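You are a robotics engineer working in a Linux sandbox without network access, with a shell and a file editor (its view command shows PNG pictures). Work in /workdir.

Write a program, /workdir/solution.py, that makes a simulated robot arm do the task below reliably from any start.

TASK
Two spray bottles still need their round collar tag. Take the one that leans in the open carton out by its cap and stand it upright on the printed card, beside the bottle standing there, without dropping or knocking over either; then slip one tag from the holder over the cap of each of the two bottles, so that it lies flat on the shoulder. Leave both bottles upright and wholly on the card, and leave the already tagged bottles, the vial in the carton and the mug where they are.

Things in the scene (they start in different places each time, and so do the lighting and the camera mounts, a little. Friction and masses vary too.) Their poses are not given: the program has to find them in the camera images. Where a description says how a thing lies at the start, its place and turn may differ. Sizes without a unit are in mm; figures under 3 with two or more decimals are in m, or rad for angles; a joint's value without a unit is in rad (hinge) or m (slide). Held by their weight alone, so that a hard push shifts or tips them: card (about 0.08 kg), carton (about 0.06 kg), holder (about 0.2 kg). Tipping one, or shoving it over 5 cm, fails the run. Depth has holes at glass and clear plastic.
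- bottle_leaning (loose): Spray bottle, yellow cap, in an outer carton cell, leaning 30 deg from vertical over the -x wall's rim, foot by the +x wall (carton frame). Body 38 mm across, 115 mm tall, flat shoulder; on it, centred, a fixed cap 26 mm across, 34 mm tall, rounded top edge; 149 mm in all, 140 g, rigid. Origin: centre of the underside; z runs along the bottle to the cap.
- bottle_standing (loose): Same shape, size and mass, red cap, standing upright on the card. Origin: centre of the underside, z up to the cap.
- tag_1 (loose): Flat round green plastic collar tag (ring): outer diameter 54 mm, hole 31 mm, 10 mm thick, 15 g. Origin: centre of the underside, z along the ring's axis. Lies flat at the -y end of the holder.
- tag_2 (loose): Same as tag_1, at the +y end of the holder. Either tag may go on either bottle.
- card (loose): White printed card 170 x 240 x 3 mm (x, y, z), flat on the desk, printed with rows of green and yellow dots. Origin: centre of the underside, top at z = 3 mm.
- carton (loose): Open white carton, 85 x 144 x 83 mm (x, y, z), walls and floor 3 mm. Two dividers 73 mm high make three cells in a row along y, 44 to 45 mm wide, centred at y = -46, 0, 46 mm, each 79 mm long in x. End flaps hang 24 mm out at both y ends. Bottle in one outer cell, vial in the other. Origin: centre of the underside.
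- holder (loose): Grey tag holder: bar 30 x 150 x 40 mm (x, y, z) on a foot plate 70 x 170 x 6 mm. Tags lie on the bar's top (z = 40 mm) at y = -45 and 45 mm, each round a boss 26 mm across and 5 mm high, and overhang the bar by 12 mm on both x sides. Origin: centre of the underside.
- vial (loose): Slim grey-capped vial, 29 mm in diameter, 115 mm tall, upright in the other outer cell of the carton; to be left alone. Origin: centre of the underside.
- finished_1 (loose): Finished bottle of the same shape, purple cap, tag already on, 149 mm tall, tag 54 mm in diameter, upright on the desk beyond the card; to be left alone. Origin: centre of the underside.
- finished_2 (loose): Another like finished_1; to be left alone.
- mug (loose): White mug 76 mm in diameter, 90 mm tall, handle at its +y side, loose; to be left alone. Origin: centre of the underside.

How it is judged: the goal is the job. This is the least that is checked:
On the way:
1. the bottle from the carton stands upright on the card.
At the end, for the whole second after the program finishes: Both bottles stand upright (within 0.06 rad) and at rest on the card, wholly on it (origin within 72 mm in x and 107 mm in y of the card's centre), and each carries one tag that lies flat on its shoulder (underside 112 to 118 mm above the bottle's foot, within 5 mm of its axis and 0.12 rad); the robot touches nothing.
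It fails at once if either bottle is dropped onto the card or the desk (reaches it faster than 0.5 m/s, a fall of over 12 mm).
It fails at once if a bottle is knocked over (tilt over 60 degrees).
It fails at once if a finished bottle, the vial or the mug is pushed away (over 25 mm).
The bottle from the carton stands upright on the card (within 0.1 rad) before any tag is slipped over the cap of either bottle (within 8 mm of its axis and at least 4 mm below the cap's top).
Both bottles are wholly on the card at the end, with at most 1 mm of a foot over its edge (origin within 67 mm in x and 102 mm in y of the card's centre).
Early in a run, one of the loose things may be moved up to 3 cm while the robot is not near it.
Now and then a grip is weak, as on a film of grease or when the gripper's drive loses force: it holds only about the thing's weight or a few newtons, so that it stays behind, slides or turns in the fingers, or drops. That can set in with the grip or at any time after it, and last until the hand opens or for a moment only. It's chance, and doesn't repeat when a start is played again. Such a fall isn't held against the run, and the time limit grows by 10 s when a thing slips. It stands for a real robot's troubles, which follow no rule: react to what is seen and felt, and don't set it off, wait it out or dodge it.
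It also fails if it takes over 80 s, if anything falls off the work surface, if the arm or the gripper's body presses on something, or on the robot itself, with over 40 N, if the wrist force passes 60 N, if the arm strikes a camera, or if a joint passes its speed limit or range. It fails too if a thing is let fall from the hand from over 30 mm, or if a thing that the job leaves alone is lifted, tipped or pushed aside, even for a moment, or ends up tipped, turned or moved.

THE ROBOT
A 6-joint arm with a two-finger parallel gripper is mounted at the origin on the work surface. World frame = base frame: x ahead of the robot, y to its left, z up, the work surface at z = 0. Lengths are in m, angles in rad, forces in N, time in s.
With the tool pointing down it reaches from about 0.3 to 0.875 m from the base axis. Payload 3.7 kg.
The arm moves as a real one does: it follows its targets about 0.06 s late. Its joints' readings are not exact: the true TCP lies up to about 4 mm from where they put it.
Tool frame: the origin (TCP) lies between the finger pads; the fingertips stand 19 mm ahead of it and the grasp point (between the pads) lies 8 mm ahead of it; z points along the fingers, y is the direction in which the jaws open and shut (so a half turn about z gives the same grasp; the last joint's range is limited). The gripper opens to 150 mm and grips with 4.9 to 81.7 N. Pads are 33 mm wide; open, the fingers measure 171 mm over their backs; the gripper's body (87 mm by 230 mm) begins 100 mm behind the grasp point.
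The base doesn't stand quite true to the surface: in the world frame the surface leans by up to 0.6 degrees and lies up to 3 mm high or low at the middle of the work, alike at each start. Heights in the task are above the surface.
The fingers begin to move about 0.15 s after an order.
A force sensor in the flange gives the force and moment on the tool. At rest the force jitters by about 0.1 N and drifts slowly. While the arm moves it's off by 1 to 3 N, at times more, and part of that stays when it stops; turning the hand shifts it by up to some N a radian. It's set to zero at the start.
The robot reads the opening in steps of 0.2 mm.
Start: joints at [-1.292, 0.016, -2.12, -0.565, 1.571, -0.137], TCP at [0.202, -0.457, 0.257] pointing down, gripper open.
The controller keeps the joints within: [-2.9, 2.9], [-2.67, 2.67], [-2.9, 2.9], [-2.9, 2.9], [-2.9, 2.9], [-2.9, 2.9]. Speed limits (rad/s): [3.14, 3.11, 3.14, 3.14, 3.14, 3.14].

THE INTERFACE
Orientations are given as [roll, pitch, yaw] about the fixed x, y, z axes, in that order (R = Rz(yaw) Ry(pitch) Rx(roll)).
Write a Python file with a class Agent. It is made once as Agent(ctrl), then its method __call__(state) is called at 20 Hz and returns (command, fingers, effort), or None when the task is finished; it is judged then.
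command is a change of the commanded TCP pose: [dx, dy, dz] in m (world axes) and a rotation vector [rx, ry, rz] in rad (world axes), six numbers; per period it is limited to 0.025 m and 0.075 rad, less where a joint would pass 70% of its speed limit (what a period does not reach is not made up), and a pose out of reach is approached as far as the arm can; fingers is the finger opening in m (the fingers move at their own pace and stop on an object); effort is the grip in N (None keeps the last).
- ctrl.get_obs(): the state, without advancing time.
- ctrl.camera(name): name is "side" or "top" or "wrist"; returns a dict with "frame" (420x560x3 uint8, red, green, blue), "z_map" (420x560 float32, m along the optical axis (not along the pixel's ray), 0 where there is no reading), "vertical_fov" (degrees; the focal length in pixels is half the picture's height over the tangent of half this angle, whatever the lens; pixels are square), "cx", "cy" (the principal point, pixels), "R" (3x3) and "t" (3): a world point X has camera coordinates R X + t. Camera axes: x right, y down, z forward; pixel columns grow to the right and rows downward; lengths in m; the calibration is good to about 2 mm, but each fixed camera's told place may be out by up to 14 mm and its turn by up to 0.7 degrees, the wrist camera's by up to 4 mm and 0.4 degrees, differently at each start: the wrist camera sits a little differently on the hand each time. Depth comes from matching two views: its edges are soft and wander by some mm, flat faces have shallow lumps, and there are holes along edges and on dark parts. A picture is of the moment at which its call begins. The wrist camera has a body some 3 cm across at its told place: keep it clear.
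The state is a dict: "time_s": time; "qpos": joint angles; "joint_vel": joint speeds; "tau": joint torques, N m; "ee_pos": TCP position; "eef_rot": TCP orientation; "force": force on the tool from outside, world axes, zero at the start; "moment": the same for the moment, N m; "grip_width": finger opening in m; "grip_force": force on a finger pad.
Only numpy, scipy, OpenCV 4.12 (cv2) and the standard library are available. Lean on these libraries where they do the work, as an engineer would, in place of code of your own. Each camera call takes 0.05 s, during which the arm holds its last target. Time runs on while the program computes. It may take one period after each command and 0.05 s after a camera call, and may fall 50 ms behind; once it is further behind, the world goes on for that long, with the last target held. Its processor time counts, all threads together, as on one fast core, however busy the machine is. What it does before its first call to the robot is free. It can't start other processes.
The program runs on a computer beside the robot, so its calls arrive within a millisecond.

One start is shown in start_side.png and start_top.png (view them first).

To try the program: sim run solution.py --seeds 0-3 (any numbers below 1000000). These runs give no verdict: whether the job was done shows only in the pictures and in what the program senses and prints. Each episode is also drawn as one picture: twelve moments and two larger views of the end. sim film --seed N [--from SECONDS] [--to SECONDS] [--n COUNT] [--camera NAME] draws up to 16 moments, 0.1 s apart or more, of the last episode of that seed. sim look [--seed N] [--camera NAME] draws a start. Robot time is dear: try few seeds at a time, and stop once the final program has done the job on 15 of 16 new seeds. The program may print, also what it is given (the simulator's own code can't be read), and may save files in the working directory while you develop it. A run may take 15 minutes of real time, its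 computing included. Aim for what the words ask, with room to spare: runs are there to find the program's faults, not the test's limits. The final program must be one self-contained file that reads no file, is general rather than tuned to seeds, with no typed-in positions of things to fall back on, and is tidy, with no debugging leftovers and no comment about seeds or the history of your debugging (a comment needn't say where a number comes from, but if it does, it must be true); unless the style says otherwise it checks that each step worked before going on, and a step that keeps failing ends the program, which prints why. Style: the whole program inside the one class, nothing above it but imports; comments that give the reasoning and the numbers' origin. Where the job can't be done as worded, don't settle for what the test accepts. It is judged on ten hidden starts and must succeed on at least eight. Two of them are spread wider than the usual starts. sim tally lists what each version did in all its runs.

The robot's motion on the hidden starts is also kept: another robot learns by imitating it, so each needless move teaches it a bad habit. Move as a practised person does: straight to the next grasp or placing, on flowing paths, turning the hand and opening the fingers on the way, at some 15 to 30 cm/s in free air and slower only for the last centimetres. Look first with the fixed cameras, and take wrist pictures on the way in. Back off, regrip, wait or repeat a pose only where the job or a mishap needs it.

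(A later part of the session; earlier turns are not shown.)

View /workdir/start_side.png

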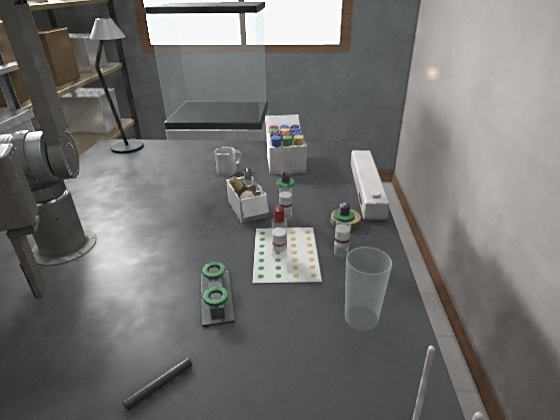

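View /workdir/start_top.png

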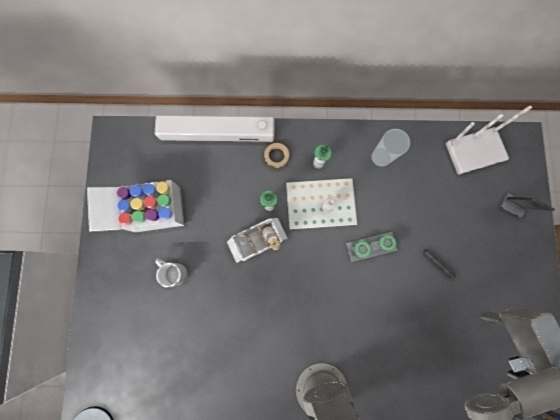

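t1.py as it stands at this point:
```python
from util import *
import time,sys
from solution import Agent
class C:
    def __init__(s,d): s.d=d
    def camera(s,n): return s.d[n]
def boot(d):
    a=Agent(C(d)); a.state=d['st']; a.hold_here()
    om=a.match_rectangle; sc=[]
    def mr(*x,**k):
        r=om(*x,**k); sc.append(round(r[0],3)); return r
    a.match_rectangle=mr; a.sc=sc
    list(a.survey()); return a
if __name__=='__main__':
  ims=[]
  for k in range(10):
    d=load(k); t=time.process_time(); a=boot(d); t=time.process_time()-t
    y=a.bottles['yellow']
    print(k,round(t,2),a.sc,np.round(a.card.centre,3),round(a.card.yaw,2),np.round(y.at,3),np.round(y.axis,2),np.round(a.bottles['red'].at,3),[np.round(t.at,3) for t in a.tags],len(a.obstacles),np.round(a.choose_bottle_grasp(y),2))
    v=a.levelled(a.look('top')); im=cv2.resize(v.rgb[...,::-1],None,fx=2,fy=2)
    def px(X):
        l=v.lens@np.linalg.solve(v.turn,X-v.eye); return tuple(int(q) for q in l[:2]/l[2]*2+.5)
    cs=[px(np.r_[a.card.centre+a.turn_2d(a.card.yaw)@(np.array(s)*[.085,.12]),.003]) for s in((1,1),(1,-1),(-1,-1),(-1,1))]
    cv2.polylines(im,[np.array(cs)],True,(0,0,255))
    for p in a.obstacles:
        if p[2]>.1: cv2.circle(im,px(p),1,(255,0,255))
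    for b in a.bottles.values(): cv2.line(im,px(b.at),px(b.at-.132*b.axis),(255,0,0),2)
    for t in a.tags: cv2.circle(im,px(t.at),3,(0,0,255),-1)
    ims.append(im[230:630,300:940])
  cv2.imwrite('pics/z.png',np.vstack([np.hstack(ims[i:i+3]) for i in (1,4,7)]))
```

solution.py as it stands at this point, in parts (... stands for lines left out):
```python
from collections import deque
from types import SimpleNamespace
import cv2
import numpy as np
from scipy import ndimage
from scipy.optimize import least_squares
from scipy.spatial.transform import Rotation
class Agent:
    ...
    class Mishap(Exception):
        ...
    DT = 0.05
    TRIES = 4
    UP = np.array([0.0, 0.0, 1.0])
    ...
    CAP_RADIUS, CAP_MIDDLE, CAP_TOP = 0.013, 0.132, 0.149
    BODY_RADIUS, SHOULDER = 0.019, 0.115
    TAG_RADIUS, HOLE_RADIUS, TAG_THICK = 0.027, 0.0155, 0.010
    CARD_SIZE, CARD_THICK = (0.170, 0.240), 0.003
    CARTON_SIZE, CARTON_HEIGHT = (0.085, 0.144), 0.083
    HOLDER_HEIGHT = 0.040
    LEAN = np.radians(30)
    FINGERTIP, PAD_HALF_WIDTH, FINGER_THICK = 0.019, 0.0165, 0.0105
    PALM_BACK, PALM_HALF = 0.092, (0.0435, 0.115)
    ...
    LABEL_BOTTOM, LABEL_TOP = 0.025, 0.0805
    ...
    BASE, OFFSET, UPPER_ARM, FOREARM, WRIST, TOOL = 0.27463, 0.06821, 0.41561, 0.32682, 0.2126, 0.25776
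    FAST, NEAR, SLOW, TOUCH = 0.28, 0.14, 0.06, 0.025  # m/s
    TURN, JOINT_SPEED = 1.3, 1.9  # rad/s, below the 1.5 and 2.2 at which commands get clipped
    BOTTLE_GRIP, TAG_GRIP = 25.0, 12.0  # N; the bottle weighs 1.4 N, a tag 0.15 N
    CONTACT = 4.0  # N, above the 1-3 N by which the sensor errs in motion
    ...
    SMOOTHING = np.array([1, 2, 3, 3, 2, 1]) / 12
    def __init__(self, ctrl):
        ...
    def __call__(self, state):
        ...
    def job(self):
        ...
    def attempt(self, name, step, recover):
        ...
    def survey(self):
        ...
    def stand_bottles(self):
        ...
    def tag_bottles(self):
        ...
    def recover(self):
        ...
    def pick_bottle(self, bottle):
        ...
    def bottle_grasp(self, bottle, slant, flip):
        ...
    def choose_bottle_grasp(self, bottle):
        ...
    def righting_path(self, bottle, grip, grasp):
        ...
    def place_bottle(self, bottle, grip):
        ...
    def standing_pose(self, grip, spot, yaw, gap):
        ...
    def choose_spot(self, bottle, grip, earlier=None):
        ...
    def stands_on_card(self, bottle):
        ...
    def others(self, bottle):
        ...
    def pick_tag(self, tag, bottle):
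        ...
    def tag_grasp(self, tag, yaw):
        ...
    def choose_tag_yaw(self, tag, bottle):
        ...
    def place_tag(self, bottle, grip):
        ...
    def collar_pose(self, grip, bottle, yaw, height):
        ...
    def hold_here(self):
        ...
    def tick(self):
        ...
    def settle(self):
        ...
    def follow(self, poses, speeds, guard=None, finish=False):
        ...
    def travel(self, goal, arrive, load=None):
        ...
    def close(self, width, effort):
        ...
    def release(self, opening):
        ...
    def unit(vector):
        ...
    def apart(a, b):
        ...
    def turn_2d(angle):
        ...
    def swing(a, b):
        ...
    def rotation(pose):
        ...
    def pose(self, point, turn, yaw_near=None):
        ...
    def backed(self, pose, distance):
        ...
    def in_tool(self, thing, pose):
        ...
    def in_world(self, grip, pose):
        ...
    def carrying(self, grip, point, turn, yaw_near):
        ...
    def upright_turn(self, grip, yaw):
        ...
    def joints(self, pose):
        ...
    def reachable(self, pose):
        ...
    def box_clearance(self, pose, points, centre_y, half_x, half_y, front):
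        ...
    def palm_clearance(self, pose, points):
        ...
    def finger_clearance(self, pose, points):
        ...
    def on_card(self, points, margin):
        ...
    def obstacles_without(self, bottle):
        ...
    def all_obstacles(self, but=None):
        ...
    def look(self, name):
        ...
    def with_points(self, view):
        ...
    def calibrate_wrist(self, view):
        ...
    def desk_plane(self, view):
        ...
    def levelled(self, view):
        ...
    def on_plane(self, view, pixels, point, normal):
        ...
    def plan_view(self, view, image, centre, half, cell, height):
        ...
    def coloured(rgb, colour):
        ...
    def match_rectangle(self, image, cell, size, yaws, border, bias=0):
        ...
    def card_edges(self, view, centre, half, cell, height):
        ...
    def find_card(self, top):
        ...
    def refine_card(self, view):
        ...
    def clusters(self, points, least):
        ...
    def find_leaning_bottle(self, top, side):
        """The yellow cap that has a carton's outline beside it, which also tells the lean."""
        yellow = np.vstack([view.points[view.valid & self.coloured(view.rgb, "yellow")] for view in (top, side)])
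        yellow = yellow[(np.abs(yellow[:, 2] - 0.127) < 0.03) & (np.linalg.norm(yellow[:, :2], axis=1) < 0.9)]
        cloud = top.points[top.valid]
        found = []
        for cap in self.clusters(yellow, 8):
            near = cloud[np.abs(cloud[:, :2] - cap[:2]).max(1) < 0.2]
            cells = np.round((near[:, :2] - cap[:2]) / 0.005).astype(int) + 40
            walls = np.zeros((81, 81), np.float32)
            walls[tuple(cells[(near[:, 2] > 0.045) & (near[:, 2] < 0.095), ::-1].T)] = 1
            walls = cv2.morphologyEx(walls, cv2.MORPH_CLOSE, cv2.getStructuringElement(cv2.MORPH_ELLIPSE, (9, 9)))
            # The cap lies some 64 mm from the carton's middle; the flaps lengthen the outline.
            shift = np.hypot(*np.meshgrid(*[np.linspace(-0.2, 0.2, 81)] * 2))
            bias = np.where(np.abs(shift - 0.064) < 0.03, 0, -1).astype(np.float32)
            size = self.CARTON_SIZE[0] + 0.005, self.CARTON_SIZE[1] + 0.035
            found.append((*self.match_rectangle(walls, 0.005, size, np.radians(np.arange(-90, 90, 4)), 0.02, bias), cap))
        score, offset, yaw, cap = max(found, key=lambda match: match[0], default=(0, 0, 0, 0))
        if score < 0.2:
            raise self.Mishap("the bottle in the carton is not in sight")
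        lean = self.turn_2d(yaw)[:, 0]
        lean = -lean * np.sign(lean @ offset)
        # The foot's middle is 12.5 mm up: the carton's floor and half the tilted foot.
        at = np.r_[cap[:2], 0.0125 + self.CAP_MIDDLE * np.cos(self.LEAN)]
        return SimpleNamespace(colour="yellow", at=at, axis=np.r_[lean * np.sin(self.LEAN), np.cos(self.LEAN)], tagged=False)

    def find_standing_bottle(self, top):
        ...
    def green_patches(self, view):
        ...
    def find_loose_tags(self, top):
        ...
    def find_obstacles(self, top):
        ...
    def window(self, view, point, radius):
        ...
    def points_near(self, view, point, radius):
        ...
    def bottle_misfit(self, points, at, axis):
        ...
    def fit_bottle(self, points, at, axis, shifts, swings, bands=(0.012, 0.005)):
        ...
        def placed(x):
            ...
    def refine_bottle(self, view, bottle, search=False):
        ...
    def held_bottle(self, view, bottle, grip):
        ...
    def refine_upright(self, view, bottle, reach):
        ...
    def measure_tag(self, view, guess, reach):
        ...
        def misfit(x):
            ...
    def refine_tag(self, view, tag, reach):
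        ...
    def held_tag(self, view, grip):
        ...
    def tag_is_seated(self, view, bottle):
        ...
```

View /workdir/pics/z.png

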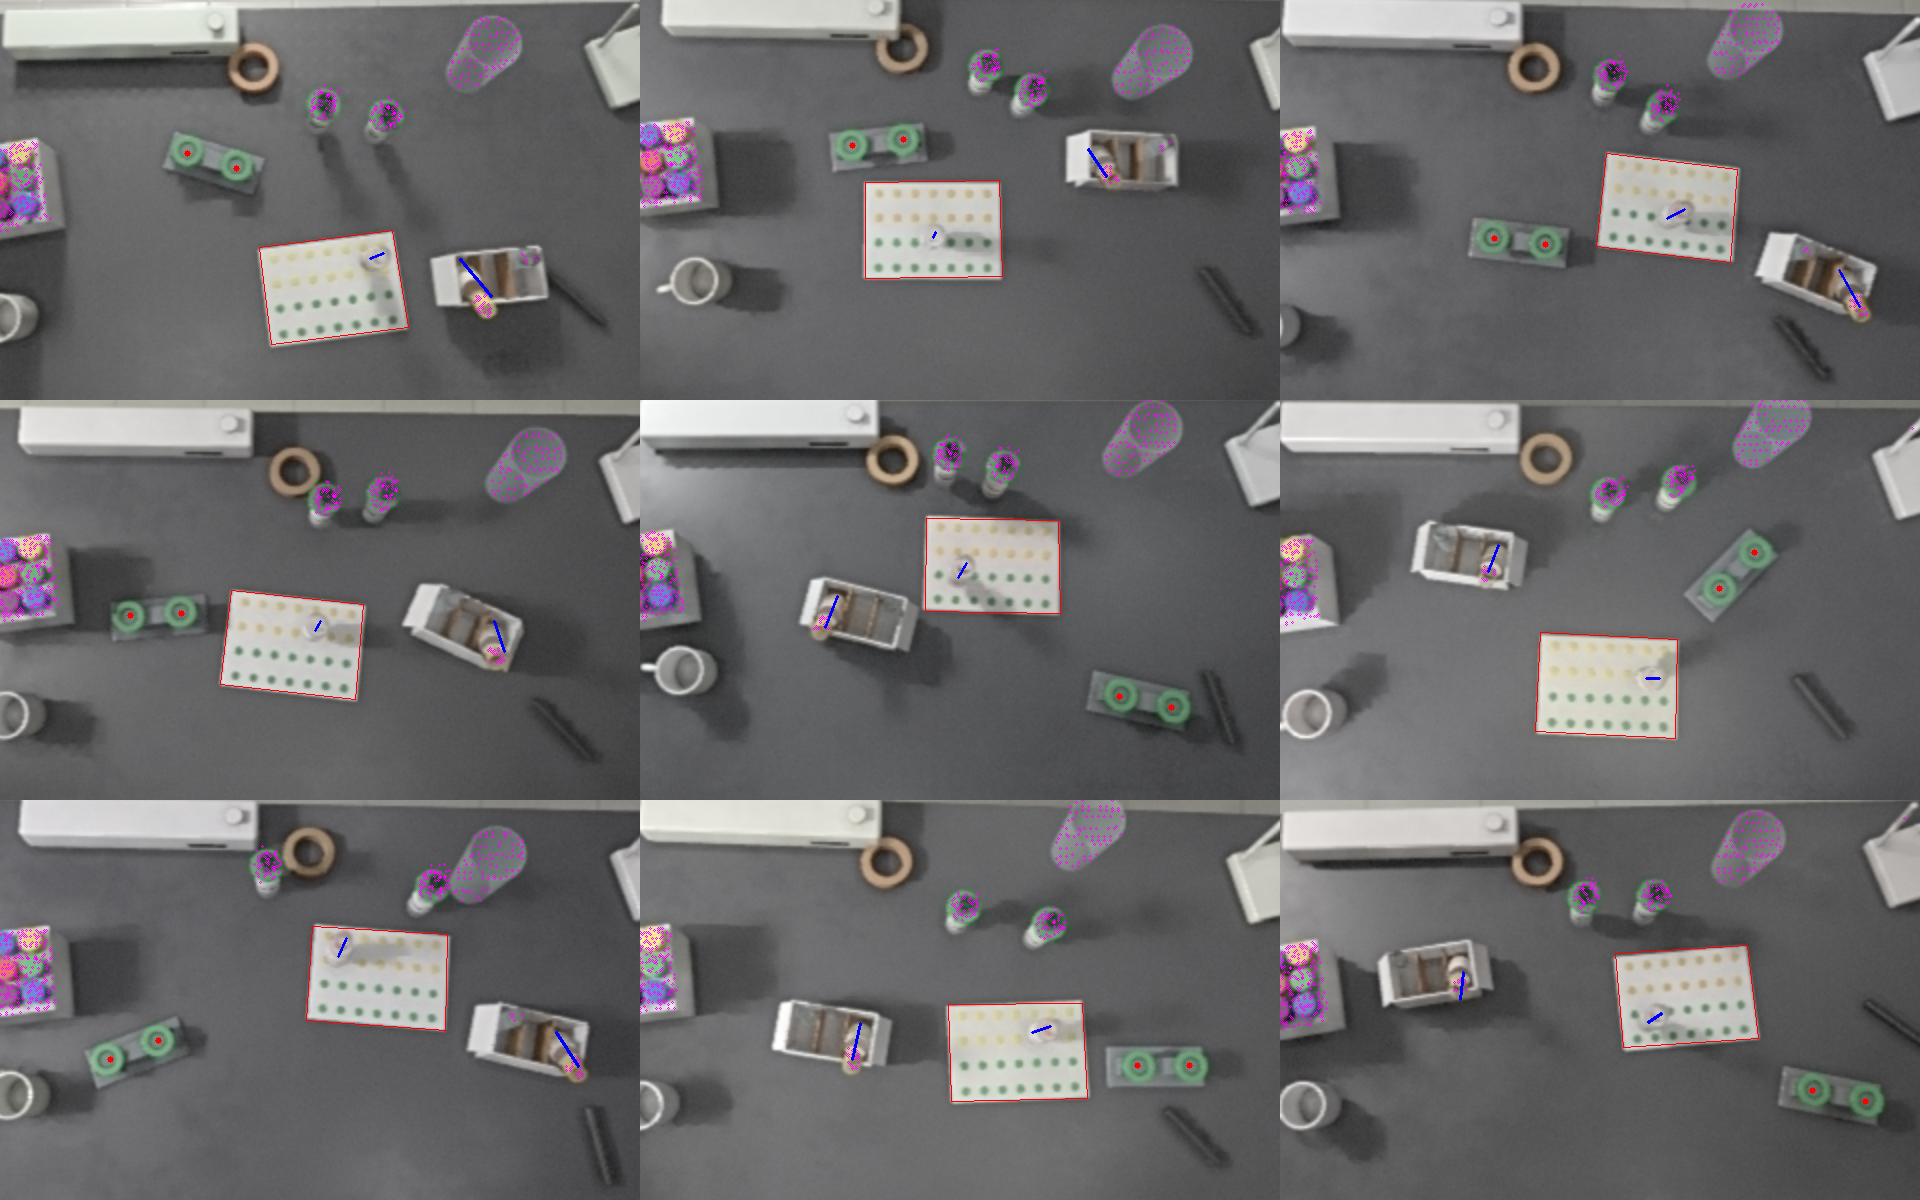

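```bash
cd /workdir; sed -i 's/cv2.MORPH_ELLIPSE, (9, 9)/cv2.MORPH_ELLIPSE, (13, 13)/; s/(near\[:, 2\] > 0.045) & (near\[:, 2\] < 0.095)/(near[:, 2] > 0.035) \& (near[:, 2] < 0.095)/' solution.py; OMP_NUM_THREADS=1 python3 t1.py | cut -c1-110; cat > t2.py <<'E'
from t1 import *
import copy
np.set_printoptions(precision=4,suppress=True,linewidth=200)
log,pics=pickle.load(open('ex.pkl','rb'))
a=boot(load(1)); print(a.mount_error,a.normal)
of=a.fit_bottle
def fb(*x,**k):
    r=of(*x,**k); print('   sup',r[2],end=' '); return r
a.fit_bottle=fb
y0=copy.deepcopy(a.bottles['yellow'])
def T(f):
    t=time.process_time()
    try: r=f()
    except Exception as e: r=repr(e)
    return r,round(time.process_time()-t,3)
for n in ('cap15','cap7','st28','st19'):
    a.ctrl.d={'wrist':pics[n][0]}; a.state=pics[n][1]; v,t=T(lambda:a.look('wrist'))
    print(n,t)
    for off in ([0,0,0],[.03,.02,0],[-.03,-.02,0]):
      y=copy.deepcopy(y0); y.at+=off
      print(T(lambda:a.refine_bottle(v,y,True)),y.at,y.axis,np.degrees([np.arccos(y.axis[2]),np.arctan2(-y.axis[1],-y.axis[0])]))
    a.card.centre=a.card.centre+[.02,-.02]
    print(T(lambda:a.refine_card(v)),a.card,a.sc[-1])
    r=copy.deepcopy(a.bottles['red']); r.at+=[.03,-.02,0]; print(T(lambda:a.refine_upright(v,r,.05)),r.at)
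for n in ('t22','t11'):
    a.ctrl.d={'wrist':pics[n][0]}; a.state=pics[n][1]; v=a.look('wrist')
    for t in a.tags: print(T(lambda:a.measure_tag(v,t.at,.06)))
E
OMP_NUM_THREADS=1 python3 t2.py
```

```text
0 0.33 [0.111, 0.365, 0.106, 0.108] [0.456 0.1  ] -0.1 [ 0.49  -0.373  0.127] [-0.48  0.15  0.87] [0.484 0.115
1 0.32 [0.105, 0.338, 0.169, 0.167] [0.424 0.02 ] 0.1 [ 0.402 -0.216  0.127] [-0.49 -0.09  0.87] [ 0.472 -0.04
2 0.32 [0.111, 0.363, 0.101, 0.101] [0.519 0.095] 0.03 [ 0.602 -0.176  0.127] [-0.5   0.02  0.87] [0.505 0.096
3 0.32 [0.11, 0.353, 0.154, 0.161] [ 0.582 -0.1  ] -0.1 [ 0.413 -0.376  0.127] [-0.46  0.19  0.87] [ 0.562 -0.
4 0.33 [0.116, 0.338, 0.152, 0.141] [0.506 0.095] -0.1 [ 0.486 -0.239  0.127] [-0.46  0.19  0.87] [0.532 0.055
5 0.33 [0.106, 0.322, 0.141, 0.136] [ 0.638 -0.035] -0.03 [0.521 0.254 0.127] [-0.49  0.09  0.87] [0.617 0.029
6 0.33 [0.103, 0.145, 0.145, 0.375] [0.442 0.015] -0.03 [0.618 0.217 0.127] [-0.5   0.05  0.87] [ 0.453 -0.052
7 0.33 [0.107, 0.345, 0.113, 0.11] [ 0.618 -0.05 ] -0.03 [ 0.467 -0.339  0.127] [-0.49  0.12  0.87] [0.655 0.0
8 0.34 [0.102, 0.296, 0.162, 0.15] [ 0.495 -0.095] 0.03 [0.471 0.191 0.127] [-0.49  0.09  0.87] [ 0.53  -0.121
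9 0.33 [0.107, 0.332, 0.152, 0.131] [ 0.598 -0.12 ] 0.03 [0.585 0.271 0.127] [-0.5  -0.05  0.87] [ 0.553 -0.04
[-0.0013 -0.0042  0.    ] [0.0064 0.0055 1.    ]
cap15 0.001
   sup 875 (None, 0.023) [ 0.3933 -0.2105  0.1277] [-0.5236 -0.0464  0.8507] [31.7129  5.0676]
   sup 875 (None, 0.022) [ 0.3933 -0.2105  0.1277] [-0.5236 -0.0464  0.8507] [31.7129  5.0676]
   sup 875 (None, 0.023) [ 0.3933 -0.2105  0.1277] [-0.5236 -0.0464  0.8507] [31.7129  5.0676]
(None, 0.028) namespace(centre=array([0.4288, 0.012 ]), yaw=np.float64(0.10471975511965978), top=np.float32(0.0032965173)) 0.064
   sup 1926 (True, 0.019) [ 0.4747 -0.0524  0.1353]
cap7 0.001
   sup 1862 (None, 0.029) [ 0.3941 -0.2106  0.1283] [-0.4999 -0.0281  0.8657] [30.0425  3.2159]
   sup 1862 (None, 0.028) [ 0.3941 -0.2106  0.1283] [-0.4999 -0.0281  0.8657] [30.0425  3.2159]
   sup 1862 (None, 0.028) [ 0.3941 -0.2106  0.1283] [-0.4999 -0.0281  0.8657] [30.0425  3.2159]
(None, 0.028) namespace(centre=array([0.4278, 0.013 ]), yaw=np.float64(0.10471975511965978), top=np.float32(0.003967811)) 0.041
   sup 3620 (True, 0.02) [ 0.4748 -0.0527  0.1359]
st28 0.001
   sup 2325 (None, 0.021) [ 0.3945 -0.2104  0.1274] [-0.5023 -0.0354  0.864 ] [30.2366  4.034 ]
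   sup 2342 (None, 0.021) [ 0.3942 -0.2104  0.1277] [-0.5032 -0.0387  0.8633] [30.3101  4.3946]
   sup 2325 (None, 0.024) [ 0.3945 -0.2104  0.1274] [-0.5023 -0.0354  0.864 ] [30.2366  4.034 ]
(None, 0.028) namespace(centre=array([0.4268, 0.014 ]), yaw=np.float64(0.10471975511965978), top=np.float32(0.004241163)) 0.09
   sup 901 (True, 0.023) [ 0.4736 -0.0527  0.1361]
st19 0.002
   sup 960 (None, 0.025) [ 0.4102 -0.2028  0.1311] [-0.4146 -0.0747  0.9069] [24.9144 10.2105]
   sup 2351 (None, 0.034) [ 0.3976 -0.2116  0.1228] [-0.5497 -0.2863  0.7848] [38.3019 27.5161]
   sup 953 (None, 0.021) [ 0.4081 -0.2029  0.1302] [-0.4365 -0.0783  0.8963] [26.3265 10.1668]
(None, 0.029) namespace(centre=array([0.4258, 0.012 ]), yaw=np.float64(0.10471975511965978), top=np.float32(0.004513418)) 0.088
   sup 2048 (True, 0.029) [ 0.474  -0.0526  0.1363]
(namespace(at=array([0.6703, 0.2606, 0.0434]), axis=array([0.0033, 0.0124, 0.9999])), 0.01)
(namespace(at=array([0.6415, 0.1752, 0.0439]), axis=array([0.0058, 0.0061, 1.    ])), 0.007)
(namespace(at=array([0.6708, 0.2605, 0.0439]), axis=array([-0.0053,  0.0087,  0.9999])), 0.01)
(namespace(at=array([0.6421, 0.175 , 0.0444]), axis=array([0.005 , 0.0035, 1.    ])), 0.011)
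```

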